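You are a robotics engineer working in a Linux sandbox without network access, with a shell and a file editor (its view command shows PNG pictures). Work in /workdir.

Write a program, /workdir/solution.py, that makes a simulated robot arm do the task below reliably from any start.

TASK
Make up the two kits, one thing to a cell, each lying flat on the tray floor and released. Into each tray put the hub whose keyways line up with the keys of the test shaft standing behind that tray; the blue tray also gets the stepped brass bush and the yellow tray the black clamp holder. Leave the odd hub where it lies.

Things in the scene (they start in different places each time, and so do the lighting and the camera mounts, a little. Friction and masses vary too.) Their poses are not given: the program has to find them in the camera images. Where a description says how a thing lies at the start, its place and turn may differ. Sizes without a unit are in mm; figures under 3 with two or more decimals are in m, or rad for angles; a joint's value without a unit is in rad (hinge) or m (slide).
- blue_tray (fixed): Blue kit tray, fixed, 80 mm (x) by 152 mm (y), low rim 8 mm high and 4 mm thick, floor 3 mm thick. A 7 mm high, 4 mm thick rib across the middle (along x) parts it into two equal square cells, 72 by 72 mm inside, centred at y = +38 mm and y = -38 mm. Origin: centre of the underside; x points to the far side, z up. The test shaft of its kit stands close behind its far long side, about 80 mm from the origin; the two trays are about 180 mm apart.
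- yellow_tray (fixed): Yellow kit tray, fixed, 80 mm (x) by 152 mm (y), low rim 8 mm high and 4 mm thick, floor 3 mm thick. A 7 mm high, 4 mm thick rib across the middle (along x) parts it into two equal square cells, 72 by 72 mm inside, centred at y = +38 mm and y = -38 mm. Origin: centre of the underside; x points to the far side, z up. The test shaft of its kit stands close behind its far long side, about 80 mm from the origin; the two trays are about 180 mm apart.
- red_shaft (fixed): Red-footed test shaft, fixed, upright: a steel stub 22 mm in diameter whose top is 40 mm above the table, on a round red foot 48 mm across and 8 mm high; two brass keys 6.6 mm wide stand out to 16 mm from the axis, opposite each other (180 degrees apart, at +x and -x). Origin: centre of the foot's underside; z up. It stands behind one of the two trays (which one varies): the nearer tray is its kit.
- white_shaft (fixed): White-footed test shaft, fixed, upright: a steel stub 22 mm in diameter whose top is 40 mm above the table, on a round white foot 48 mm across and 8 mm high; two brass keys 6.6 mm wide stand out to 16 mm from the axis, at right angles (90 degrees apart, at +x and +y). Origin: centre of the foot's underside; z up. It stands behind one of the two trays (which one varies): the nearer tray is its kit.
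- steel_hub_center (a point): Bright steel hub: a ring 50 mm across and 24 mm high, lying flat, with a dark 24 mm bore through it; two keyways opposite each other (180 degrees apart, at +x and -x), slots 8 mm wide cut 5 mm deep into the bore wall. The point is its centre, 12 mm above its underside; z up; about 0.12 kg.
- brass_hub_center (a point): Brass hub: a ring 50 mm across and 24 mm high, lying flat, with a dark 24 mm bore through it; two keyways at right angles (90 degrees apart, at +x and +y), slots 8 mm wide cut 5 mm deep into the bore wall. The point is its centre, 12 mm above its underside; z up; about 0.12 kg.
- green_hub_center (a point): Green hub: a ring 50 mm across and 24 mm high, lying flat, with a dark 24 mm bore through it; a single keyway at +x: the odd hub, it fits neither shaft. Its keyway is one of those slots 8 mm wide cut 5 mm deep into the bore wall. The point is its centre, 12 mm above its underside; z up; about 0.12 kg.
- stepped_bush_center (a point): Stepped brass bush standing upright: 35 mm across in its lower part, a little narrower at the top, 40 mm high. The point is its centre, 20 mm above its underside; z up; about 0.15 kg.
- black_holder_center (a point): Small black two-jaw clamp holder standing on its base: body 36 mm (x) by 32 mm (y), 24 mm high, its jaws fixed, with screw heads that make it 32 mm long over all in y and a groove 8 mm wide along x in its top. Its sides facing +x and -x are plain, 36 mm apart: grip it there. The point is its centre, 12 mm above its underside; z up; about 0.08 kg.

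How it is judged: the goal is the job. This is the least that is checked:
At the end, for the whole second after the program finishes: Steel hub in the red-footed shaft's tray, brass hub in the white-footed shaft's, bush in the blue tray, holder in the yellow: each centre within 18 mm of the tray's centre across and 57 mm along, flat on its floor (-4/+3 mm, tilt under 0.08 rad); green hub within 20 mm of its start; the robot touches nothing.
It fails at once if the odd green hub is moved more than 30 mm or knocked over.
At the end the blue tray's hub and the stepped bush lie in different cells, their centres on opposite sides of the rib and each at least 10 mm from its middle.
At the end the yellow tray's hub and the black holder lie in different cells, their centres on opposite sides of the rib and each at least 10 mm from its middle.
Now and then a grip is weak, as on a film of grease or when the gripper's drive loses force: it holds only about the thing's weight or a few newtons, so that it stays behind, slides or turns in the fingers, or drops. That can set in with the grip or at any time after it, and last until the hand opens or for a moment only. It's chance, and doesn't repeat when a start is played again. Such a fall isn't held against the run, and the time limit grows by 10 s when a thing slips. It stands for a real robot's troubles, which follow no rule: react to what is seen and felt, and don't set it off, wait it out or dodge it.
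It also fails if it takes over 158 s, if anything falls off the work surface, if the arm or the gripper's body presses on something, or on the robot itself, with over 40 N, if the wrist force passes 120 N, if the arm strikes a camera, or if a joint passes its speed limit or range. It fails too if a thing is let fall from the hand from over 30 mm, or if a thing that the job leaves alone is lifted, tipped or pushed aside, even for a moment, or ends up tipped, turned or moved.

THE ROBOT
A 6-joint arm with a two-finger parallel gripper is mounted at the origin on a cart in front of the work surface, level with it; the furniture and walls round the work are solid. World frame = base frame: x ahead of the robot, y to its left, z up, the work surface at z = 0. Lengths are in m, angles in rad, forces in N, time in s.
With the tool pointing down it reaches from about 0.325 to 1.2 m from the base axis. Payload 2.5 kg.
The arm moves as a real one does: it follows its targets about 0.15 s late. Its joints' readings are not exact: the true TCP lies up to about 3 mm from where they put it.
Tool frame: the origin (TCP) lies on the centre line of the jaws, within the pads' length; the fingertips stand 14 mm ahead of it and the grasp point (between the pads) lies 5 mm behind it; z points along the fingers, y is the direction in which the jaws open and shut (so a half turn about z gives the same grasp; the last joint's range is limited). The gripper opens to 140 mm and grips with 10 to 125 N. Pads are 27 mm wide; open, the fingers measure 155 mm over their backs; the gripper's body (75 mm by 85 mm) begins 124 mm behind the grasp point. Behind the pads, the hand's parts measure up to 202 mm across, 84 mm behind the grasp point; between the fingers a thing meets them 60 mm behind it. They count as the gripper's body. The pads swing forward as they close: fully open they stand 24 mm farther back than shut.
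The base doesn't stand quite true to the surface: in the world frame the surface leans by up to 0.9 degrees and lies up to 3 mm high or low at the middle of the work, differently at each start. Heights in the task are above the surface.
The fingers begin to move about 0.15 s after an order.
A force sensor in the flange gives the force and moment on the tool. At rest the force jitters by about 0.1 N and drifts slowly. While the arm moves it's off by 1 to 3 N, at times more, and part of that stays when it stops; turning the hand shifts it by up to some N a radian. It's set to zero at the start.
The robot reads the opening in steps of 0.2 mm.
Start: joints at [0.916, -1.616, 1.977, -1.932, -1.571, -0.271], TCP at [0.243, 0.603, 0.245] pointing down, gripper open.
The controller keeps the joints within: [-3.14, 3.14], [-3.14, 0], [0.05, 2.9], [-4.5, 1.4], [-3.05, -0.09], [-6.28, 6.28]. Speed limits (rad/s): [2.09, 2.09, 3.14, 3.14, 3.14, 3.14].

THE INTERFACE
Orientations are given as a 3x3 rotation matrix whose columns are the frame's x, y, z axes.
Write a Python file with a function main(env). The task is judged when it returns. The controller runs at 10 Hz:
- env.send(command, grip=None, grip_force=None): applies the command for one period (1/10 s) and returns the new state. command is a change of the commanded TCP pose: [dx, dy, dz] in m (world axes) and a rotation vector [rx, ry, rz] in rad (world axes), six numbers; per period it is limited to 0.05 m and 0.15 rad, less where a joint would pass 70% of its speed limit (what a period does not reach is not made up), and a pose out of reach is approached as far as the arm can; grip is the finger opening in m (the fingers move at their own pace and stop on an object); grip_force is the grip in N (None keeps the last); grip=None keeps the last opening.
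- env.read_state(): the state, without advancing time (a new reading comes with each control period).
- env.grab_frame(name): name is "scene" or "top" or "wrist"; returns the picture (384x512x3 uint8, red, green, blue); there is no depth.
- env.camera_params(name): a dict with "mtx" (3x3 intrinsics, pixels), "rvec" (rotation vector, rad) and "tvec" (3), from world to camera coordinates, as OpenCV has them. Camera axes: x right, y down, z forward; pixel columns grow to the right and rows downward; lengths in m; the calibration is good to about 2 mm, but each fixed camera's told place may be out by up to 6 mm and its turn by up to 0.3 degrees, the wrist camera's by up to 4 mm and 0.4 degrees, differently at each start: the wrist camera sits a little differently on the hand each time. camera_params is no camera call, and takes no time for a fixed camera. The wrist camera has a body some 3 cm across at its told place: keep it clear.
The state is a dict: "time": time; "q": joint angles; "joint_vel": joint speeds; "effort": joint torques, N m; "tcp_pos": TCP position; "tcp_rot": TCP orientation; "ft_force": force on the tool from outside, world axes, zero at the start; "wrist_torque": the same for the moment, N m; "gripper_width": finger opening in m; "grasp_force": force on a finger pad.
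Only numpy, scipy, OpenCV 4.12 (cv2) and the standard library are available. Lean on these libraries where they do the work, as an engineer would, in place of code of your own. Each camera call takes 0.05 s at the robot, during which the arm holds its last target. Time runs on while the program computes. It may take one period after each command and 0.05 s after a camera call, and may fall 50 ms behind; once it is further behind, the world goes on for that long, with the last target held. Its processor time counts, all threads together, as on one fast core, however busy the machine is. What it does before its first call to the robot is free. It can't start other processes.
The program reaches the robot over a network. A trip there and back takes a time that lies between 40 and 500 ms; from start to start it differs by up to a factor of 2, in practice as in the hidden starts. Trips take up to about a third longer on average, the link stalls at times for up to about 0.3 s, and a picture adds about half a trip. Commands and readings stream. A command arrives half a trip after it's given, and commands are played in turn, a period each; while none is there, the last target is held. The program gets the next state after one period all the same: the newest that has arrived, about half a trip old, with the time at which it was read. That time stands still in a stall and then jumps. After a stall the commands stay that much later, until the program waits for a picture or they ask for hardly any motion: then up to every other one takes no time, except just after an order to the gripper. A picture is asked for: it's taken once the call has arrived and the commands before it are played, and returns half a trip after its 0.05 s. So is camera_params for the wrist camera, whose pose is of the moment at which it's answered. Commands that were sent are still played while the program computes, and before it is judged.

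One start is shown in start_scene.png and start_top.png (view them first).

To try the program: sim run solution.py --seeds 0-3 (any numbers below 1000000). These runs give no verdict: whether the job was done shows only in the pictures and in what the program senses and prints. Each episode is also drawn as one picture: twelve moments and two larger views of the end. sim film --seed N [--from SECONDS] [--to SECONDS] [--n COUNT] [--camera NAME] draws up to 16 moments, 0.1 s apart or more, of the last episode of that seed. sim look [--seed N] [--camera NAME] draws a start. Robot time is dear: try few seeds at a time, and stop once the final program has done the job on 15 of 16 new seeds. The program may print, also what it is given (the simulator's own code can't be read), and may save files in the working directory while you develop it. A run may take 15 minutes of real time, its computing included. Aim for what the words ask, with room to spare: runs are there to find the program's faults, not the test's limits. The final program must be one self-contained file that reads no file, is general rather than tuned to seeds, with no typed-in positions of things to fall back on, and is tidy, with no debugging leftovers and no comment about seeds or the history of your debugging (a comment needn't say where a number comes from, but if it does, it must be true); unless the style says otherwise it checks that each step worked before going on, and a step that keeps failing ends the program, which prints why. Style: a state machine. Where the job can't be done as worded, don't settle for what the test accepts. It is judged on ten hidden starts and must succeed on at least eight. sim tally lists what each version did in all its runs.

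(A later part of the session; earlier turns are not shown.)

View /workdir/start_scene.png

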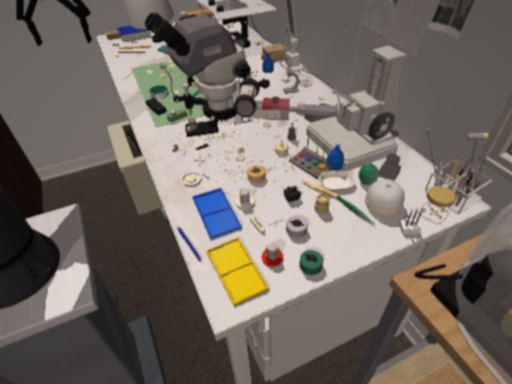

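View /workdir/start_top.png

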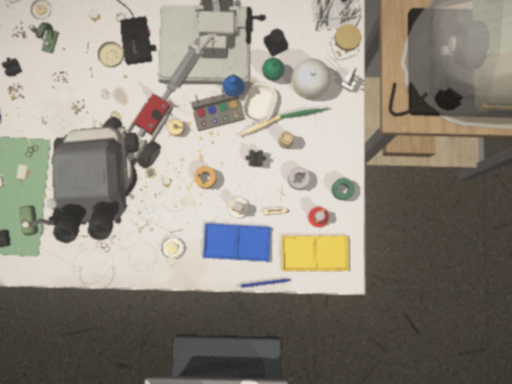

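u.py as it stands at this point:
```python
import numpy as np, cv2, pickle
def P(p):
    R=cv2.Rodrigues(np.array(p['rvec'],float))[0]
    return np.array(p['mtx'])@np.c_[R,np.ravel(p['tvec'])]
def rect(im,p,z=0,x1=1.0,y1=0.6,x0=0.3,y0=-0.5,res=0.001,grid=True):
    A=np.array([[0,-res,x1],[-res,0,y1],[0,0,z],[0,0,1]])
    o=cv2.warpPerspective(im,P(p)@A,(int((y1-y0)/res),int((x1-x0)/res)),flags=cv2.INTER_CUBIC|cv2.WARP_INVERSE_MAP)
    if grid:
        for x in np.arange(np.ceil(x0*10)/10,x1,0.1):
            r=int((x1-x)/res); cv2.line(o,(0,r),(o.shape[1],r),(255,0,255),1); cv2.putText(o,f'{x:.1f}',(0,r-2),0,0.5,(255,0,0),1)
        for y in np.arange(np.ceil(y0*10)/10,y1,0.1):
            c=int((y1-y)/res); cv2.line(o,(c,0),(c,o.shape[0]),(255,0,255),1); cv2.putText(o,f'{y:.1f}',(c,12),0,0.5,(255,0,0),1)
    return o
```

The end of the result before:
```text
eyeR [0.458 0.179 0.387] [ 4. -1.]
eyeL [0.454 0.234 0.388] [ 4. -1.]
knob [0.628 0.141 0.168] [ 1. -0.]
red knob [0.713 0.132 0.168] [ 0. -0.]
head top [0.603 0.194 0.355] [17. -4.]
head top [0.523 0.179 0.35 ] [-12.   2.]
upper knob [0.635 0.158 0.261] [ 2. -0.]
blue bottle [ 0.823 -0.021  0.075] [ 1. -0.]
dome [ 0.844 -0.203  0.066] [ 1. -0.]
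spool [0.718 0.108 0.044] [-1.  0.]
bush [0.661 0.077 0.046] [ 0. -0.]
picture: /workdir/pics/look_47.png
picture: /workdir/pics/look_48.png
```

```bash
cd /workdir; cat > reg.py <<'E'
from u import *
o=pickle.load(open('d/p0.pkl','rb'))
ref,p=o['top']
files={s:f'pics/look_{s+1}.png' for s in range(6)}; files.update({s:f'pics/look_{s+3}.png' for s in range(6,46)})
sift=cv2.SIFT_create(); k0,d0=sift.detectAndCompute(cv2.resize(ref,None,fx=2,fy=2),None)
out={};R=[]
Pm=P(p)
for s,f in files.items():
    im=cv2.imread(f)[...,::-1].copy()
    k,d=sift.detectAndCompute(cv2.resize(im,None,fx=2,fy=2),None)
    m=[a for a,b in cv2.BFMatcher().knnMatch(d0,d,2) if a.distance<0.75*b.distance]
    A=np.float32([k0[a.queryIdx].pt for a in m])/2; B=np.float32([k[a.trainIdx].pt for a in m])/2
    H,inl=cv2.findHomography(A,B,cv2.RANSAC,1.5)
    w=cv2.warpPerspective(im,H,(512,384),flags=cv2.INTER_CUBIC|cv2.WARP_INVERSE_MAP)
    out[s]=(w,p); R.append(rect(w,p,0.0,0.85,0.25,0.35,-0.35,grid=False))
pickle.dump(out,open('d/tops.pkl','wb'))
R=np.array(R).astype(float)
N=R/np.median(R[:,200:480,100:550],axis=(1,2))[:,None,None]*210
mn=N.min(0); med=np.median(N,0)
cv2.imwrite('m.png',cv2.resize(np.hstack([mn,med]).clip(0,255).astype(np.uint8),None,fx=1.5,fy=1.5)[...,::-1])
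R=[cv2.resize(r.astype(np.uint8),None,fx=.6,fy=.6,interpolation=cv2.INTER_AREA) for r in R]
cv2.imwrite('m2.png',np.vstack([np.hstack(R[i:i+5]) for i in range(6,36,5)])[...,::-1])
E
python3 reg.py
```

View /workdir/m.png

View /workdir/m2.png

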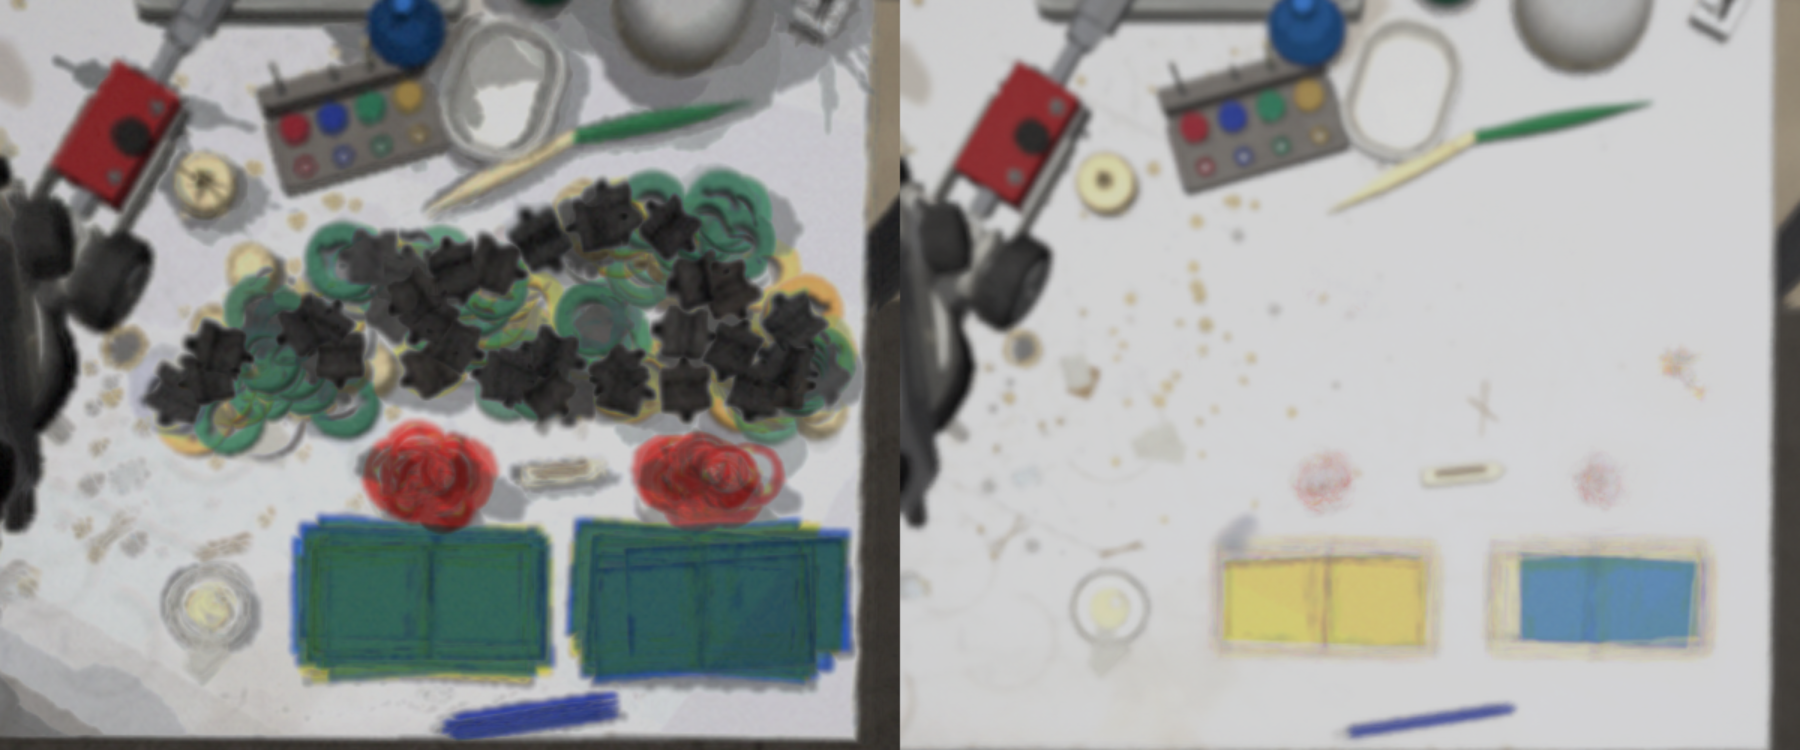

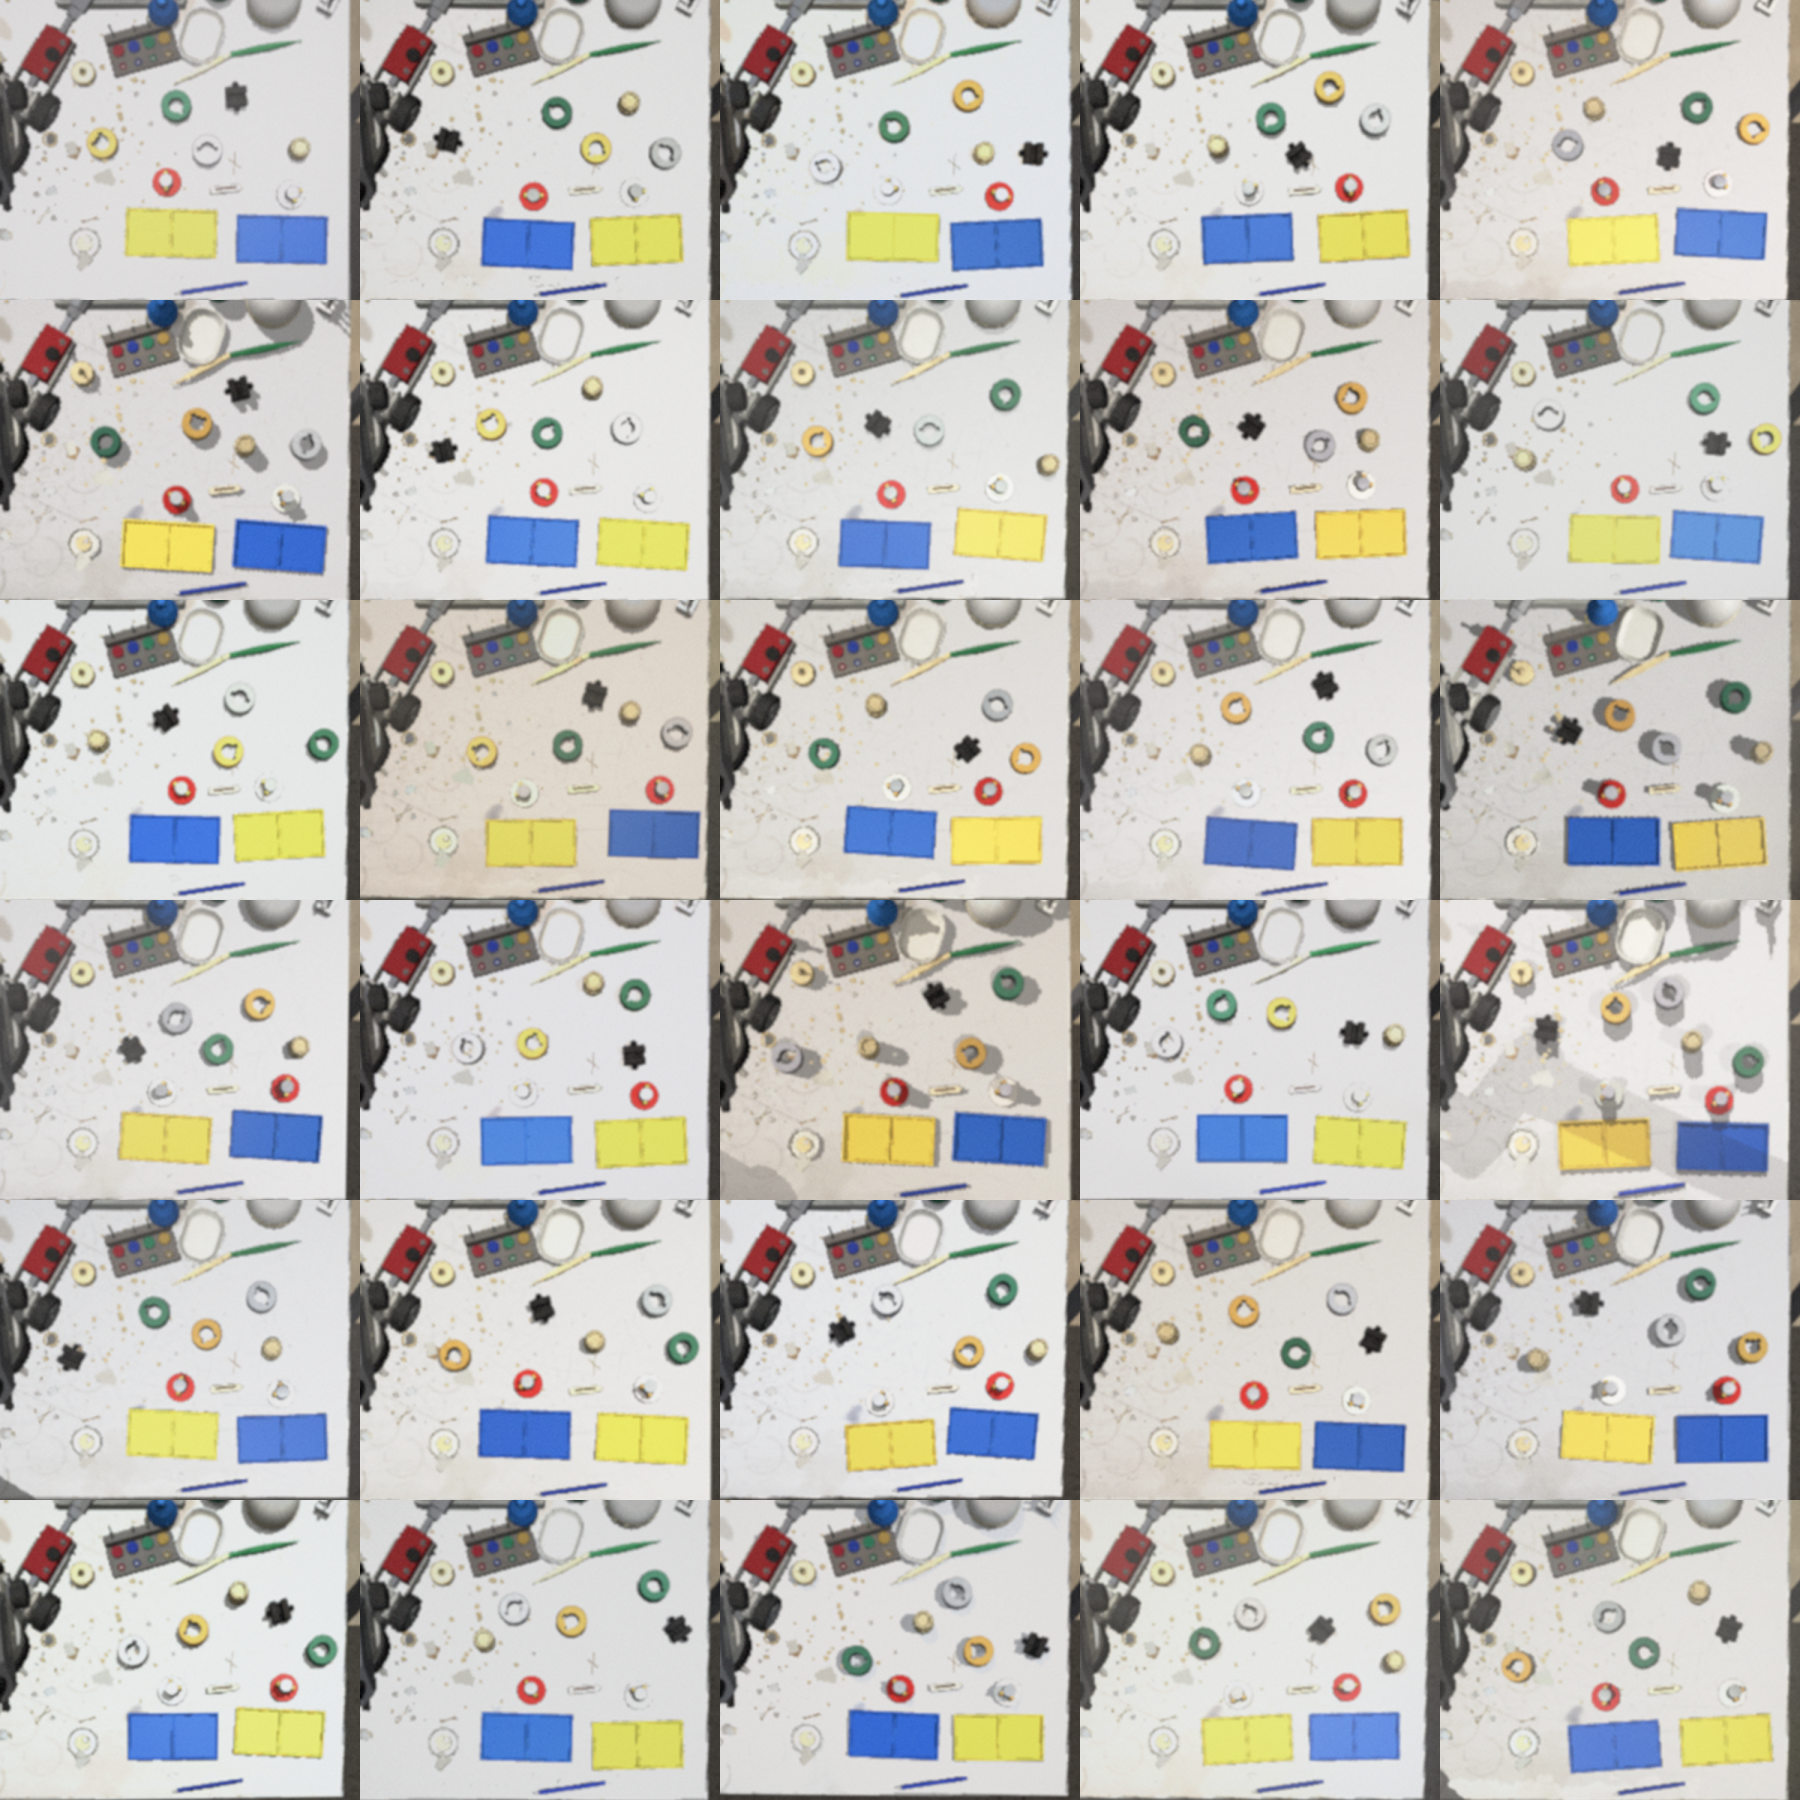

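```bash
cd /workdir; cat > probe1.py <<'E'
import numpy as np, cv2, pickle
from scipy.spatial.transform import Rotation as Rot
def down(yaw,tilt=(0,0,0)):
    c,s=np.cos(yaw),np.sin(yaw)
    return Rot.from_rotvec(tilt)*Rot.from_matrix([[c,s,0],[s,-c,0],[0,0,-1]])
def main(env):
    np.set_printoptions(precision=4,suppress=True,linewidth=150)
    s=env.read_state(); C={'p':s['tcp_pos'].copy(),'R':Rot.from_matrix(s['tcp_rot'])}
    log=[];shots=[]
    def step(p,R,**k):
        s=env.send(np.r_[p-C['p'],(R*C['R'].inv()).as_rotvec()],**k); C['p']=np.array(p,float);C['R']=R
        log.append((s,C['p'].copy())); return s
    def move(p,R,v=0.35,w=1.1,wait=4):
        p0,R0=C['p'],C['R']; p=np.array(p,float); rv=(R*R0.inv()).as_rotvec()
        n=int(max(6,1.5*10*np.linalg.norm(p-p0)/v,15*np.linalg.norm(rv)/w))
        for i in range(1,n+1):
            u=i/n;u=u*u*(3-2*u); step(p0+u*(p-p0),Rot.from_rotvec(u*rv)*R0)
        for i in range(wait): step(p,R)
    def shot(n='wrist'):
        im=env.grab_frame(n); p=env.camera_params(n); s=env.read_state(); shots.append((n,im,p,s))
        if n=='wrist':
            R=cv2.Rodrigues(np.array(p['rvec'],float))[0]; c=-R.T@np.ravel(p['tvec'])
            print(len(shots)-1,round(s['time'],1),s['tcp_pos']-C['p'],s['tcp_rot'].T@(c-s['tcp_pos']),Rot.from_matrix(s['tcp_rot'].T@R.T).as_rotvec(),s['ft_force'].round(1))
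    shot('top');shot('scene')
    move([0.27,0.5,0.47],down(0.6),wait=0)
    for p in ([0.33,0.2,0.47],[0.45,0.2,0.48],[0.57,0.2,0.48],[0.57,0.12,0.48],[0.45,0.12,0.48],[0.36,0.12,0.47]):
        move(p,down(0));shot()
    move([0.36,0.0,0.45],down(0),wait=0)
    for p in ([0.36,0.0,0.3],[0.36,0.0,0.15]):
        move(p,down(0,(0.35,-0.35,0)));shot()
    move([0.45,-0.1,0.3],down(np.pi/2),wait=0)
    for p in ([0.45,-0.08,0.3],[0.55,-0.08,0.3],[0.65,-0.08,0.3],[0.65,-0.08,0.17],[0.55,-0.08,0.17],[0.45,-0.08,0.17]):
        move(p,down(np.pi/2,(1.0,0,0)));shot()
    move([0.55,-0.1,0.22],down(0));shot()
    move([0.55,-0.1,0.22],down(-np.pi/2));shot()
    for p in ([0.6,-0.2,0.12],[0.6,-0.1,0.12],[0.6,0.0,0.12],[0.46,-0.03,0.12],[0.46,-0.2,0.12]):
        move(p,down(-np.pi/2));shot()
    move([0.40,-0.22,0.1],down(0))
    for g in (0.14,0.08,0.05,0.0):
        for i in range(12): s=step(C['p'],C['R'],grip=g,grip_force=30)
        shot();shot('scene')
    move([0.38,-0.22,0.03],down(0),wait=8)
    f0=env.read_state()['ft_force']
    for i in range(70):
        s=step(C['p']-[0,0,0.0004],C['R'])
        if i>15: print(round(s['time'],2),C['p'][2].round(4),s['tcp_pos'][2].round(4),(s['ft_force']-f0).round(1))
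        if s['ft_force'][2]-f0[2]>4: break
    for i in range(10):
        s=step(C['p'],C['R']);print(round(s['time'],2),C['p'][2].round(4),s['tcp_pos'][2].round(4),(s['ft_force']-f0).round(1))
    move([0.38,-0.22,0.06],down(0))
    pickle.dump((log,shots),open('d/p1.pkl','wb'))
E
sim run probe1.py --seeds 0
```

```text
seed 0: stopped at 73.78 s: the force at the wrist passed 120 N (73.78 s)
  peaks (forces smoothed over 0.04 s; joint_speed as a share of its limit): {'wrist_N': 121.65, 'joint_speed': 0.67}
  printed:
    2 4.8 [0. 0. 0.] [ 0.0734  0.0175 -0.2096] [-0.1747 -0.1748  1.5631] [ 3.4 -2.9 -0.2]
    3 6.8 [-0.  0.  0.] [ 0.0734  0.0175 -0.2096] [-0.1747 -0.1748  1.5631] [ 3.1 -3.1 -0.6]
    4 8.9 [0. 0. 0.] [ 0.0734  0.0175 -0.2096] [-0.1747 -0.1748  1.5631] [ 3.2 -3.7 -0. ]
    5 10.9 [0. 0. 0.] [ 0.0734  0.0175 -0.2096] [-0.1747 -0.1748  1.5631] [ 4.3 -3.1 -0.1]
    6 13.0 [ 0.  0. -0.] [ 0.0734  0.0175 -0.2096] [-0.1747 -0.1748  1.5631] [ 3.9 -3.3 -0.3]
    7 15.1 [ 0.  0. -0.] [ 0.0734  0.0175 -0.2096] [-0.1747 -0.1748  1.5631] [ 3.9 -3.5 -0.2]
    8 17.7 [-0.0006  0.0002  0.0048] [ 0.0734  0.0175 -0.2096] [-0.1747 -0.1748  1.5631] [ 3.5 -4.5  2.5]
    9 19.7 [-0.0006  0.0002  0.0048] [ 0.0734  0.0175 -0.2096] [-0.1747 -0.1748  1.5631] [ 4.3 -4.3  2.2]
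    10 24.9 [-0.0006  0.0002  0.0048] [ 0.0734  0.0175 -0.2096] [-0.1747 -0.1748  1.5631] [-1.6 -2.   3.4]
    11 26.9 [-0.0006  0.0002  0.0048] [ 0.0734  0.0175 -0.2096] [-0.1747 -0.1748  1.5631] [-2.6 -2.   4.1]
    12 28.9 [-0.0006  0.0002  0.0048] [ 0.0734  0.0175 -0.2096] [-0.1747 -0.1748  1.5631] [-2.5 -1.7  3.8]
    13 30.9 [-0.0006  0.0002  0.0048] [ 0.0734  0.0175 -0.2096] [-0.1747 -0.1748  1.5631] [-1.9 -1.5  4.7]
    14 32.9 [-0.0006  0.0002  0.0048] [ 0.0734  0.0175 -0.2096] [-0.1747 -0.1748  1.5631] [-1.8 -1.6  4.2]
    15 34.9 [-0.0006  0.0002  0.0048] [ 0.0734  0.0175 -0.2096] [-0.1747 -0.1748  1.5631] [-1.6 -1.5  4.2]
    16 38.8 [-0.0006  0.0002  0.0048] [ 0.0734  0.0175 -0.2096] [-0.1747 -0.1748  1.5631] [ 3.5 -3.7 -0.4]
    17 42.3 [-0.0006  0.0002  0.0048] [ 0.0734  0.0175 -0.2096] [-0.1747 -0.1748  1.5631] [-0.3 -8.8 -0.8]
    18 44.3 [-0.0006  0.0002  0.0048] [ 0.0734  0.0175 -0.2096] [-0.1747 -0.1748  1.5631] [-0.8 -9.1 -0. ]
    19 46.4 [-0.0006  0.0002  0.0048] [ 0.0734  0.0175 -0.2096] [-0.1747 -0.1748  1.5631] [-0.3 -9.6 -0.1]
    20 48.4 [-0.0006  0.0002  0.0048] [ 0.0734  0.0175 -0.2096] [-0.1747 -0.1748  1.5631] [ -0.3 -10.1   0.1]
    21 50.4 [-0.0006  0.0002  0.0048] [ 0.0734  0.0175 -0.2096] [-0.1747 -0.1748  1.5631] [ 0.2 -9.8 -0.3]
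    22 52.6 [-0.0006  0.0002  0.0048] [ 0.0734  0.0175 -0.2096] [-0.1747 -0.1748  1.5631] [-0.3 -9.6 -0.8]
    23 57.4 [-0.0006  0.0002  0.0048] [ 0.0734  0.0175 -0.2096] [-0.1747 -0.1748  1.5631] [ 4.3 -3.2 -0.2]
    25 60.3 [-0.0006  0.0002  0.0048] [ 0.0734  0.0175 -0.2096] [-0.1747 -0.1748  1.5631] [ 4.3 -2.8 -0.3]
    27 63.3 [-0.0006  0.0002  0.0048] [ 0.0734  0.0175 -0.2096] [-0.1747 -0.1748  1.5631] [ 4.2 -2.7 -0.3]
    29 66.1 [-0.0006  0.0002  0.0048] [ 0.0734  0.0175 -0.2096] [-0.1747 -0.1748  1.5631] [ 4.2 -3.1 -0.1]
    69.74 0.0232 0.0302 [ 0.2 -0.3 -1. ]
    69.83 0.0228 0.0298 [-0.1  0.2 -1.2]
    69.87 0.0224 0.0297 [ 0.2  0.1 -1.1]
    70.02 0.022 0.0291 [-0.   0.3 -0.9]
    70.12 0.0216 0.0287 [ 0.   0.4 -0.9]
    70.22 0.0212 0.0282 [ 0.  -0.  -0.7]
    70.31 0.0208 0.0279 [-0.4 -0.2 -0.4]
    70.41 0.0204 0.0275 [-0.2  0.3 -0.5]
    70.53 0.02 0.027 [ 0.2  1.  -0.5]
    70.62 0.0196 0.0267 [0.1 0.4 0.2]
    70.73 0.0192 0.0262 [ 0.1  0.5 -0.2]
    70.83 0.0188 0.0258 [-0.4  0.1 -0.3]
    70.92 0.0184 0.0255 [-0.1 -0.5 -0.4]
    71.02 0.018 0.0251 [-0.2 -0.1 -0.7]
    71.08 0.0176 0.0248 [-0.   0.  -0.6]
    71.22 0.0172 0.0242 [-0.2 -0.3 -0.5]
    71.32 0.0168 0.0239 [-0.5  0.1 -0.6]
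    71.4 0.0164 0.0235 [-0.1  0.1 -0.5]
    71.53 0.016 0.023 [ 0.   0.2 -0.3]
    71.63 0.0156 0.0226 [-0.4  0.1 -0.4]
    71.72 0.0152 0.0222 [-0.3 -0.1 -0.6]
    71.83 0.0148 0.0218 [-0.3 -0.3 -0.7]
    71.89 0.0144 0.0216 [-0.2 -0.2 -0.4]
    72.03 0.014 0.0211 [-0.3 -0.4 -0.6]
    72.12 0.0136 0.0207 [-0.1 -0.6 -0.7]
    72.23 0.0132 0.0203 [ 0.   0.2 -0.6]
    72.33 0.0128 0.0199 [ 0.1 -0.1 -0.5]
    72.43 0.0124 0.0195 [ 0.1  0.2 -0.8]
    72.52 0.012 0.0191 [ 0.2 -0.2 -0.6]
    72.62 0.0116 0.0187 [-0.1 -0.2 -0.3]
    72.73 0.0112 0.0183 [-0.2 -0.2 -0.2]
    72.79 0.0108 0.018 [-0.1 -0.4 -0.4]
    72.86 0.0104 0.0178 [-0.2 -0.  -0.2]
    73.03 0.01 0.0171 [ 0.2  0.  -1. ]
    73.13 0.0096 0.0167 [-0.5  0.2 -0.6]
    73.22 0.0092 0.0163 [-0.3  0.1 -0.4]
    73.33 0.0088 0.016 [-5.2  4.5 13.7]
    73.41 0.0088 0.0159 [-11.7  11.3  31.7]
    73.5 0.0088 0.0158 [-18.5  18.3  50. ]
seed 0 drawn, picture: /workdir/pics/film_2_0.png
1 run
```

```bash
cd /workdir; python3 - <<'E'
t=open('probe1.py').read()
i=t.index("    move([0.38,-0.22,0.03]")
t=t[:i]+"    pickle.dump((log,shots),open('d/p1.pkl','wb'))\n"
t=t.replace("move([0.36,0.0,0.45],down(0),wait=0)","move([0.38,0.0,0.45],down(0),wait=0)").replace("    for p in ([0.36,0.0,0.3],[0.36,0.0,0.15]):","    for p in ([0.40,0.0,0.3],[0.40,0.0,0.15]):").replace("(0.35,-0.35,0)","(0.35,-0.2,0)")
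open('probe1.py','w').write(t)
E
sim run probe1.py --seeds 26 | head -12; python3 -c "
from u import *
log,sh=pickle.load(open('d/p1.pkl','rb'))
ims=[s[1].copy() for s in sh]
for i,m in enumerate(ims): cv2.putText(m,str(i),(5,25),0,0.9,(255,0,255),2)
cv2.imwrite('m.png',np.vstack([np.hstack(ims[i:i+4]) for i in range(0,16,4)])[...,::-1])
ims.append(ims[0]*0)
cv2.imwrite('m2.png',np.vstack([np.hstack(ims[i:i+4]) for i in range(16,32,4)])[...,::-1])
"
```

View /workdir/m.png

View /workdir/m2.png

```text
seed 26: ran (66.95 s)
  peaks (forces smoothed over 0.04 s; joint_speed as a share of its limit): {'wrist_N': 2.68, 'joint_speed': 0.49}
  printed:
    2 4.7 [-0. -0. -0.] [ 0.0734  0.0175 -0.2096] [-0.1747 -0.1748  1.5631] [-0.3  1.1 -0.9]
    3 6.7 [-0. -0. -0.] [ 0.0734  0.0175 -0.2096] [-0.1747 -0.1748  1.5631] [-0.5  0.5 -0.7]
    4 8.7 [-0. -0. -0.] [ 0.0734  0.0175 -0.2096] [-0.1747 -0.1748  1.5631] [-0.1  0.1 -0.8]
    5 10.7 [-0. -0. -0.] [ 0.0734  0.0175 -0.2096] [-0.1747 -0.1748  1.5631] [-0.4  0.5 -0.7]
    6 12.6 [-0. -0. -0.] [ 0.0734  0.0175 -0.2096] [-0.1747 -0.1748  1.5631] [ 0.6 -0.2 -0.9]
    7 14.7 [-0. -0. -0.] [ 0.0734  0.0175 -0.2096] [-0.1747 -0.1748  1.5631] [ 0.8  0.4 -0.8]
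    8 17.3 [-0. -0. -0.] [ 0.0734  0.0175 -0.2096] [-0.1747 -0.1748  1.5631] [-0.3  0.6 -0.1]
    9 19.2 [-0. -0. -0.] [ 0.0734  0.0175 -0.2096] [-0.1747 -0.1748  1.5631] [ 0.6  0.5 -0.5]
    10 24.1 [-0. -0. -0.] [ 0.0734  0.0175 -0.2096] [-0.1747 -0.1748  1.5631] [-0.2  0.9  0.6]
```

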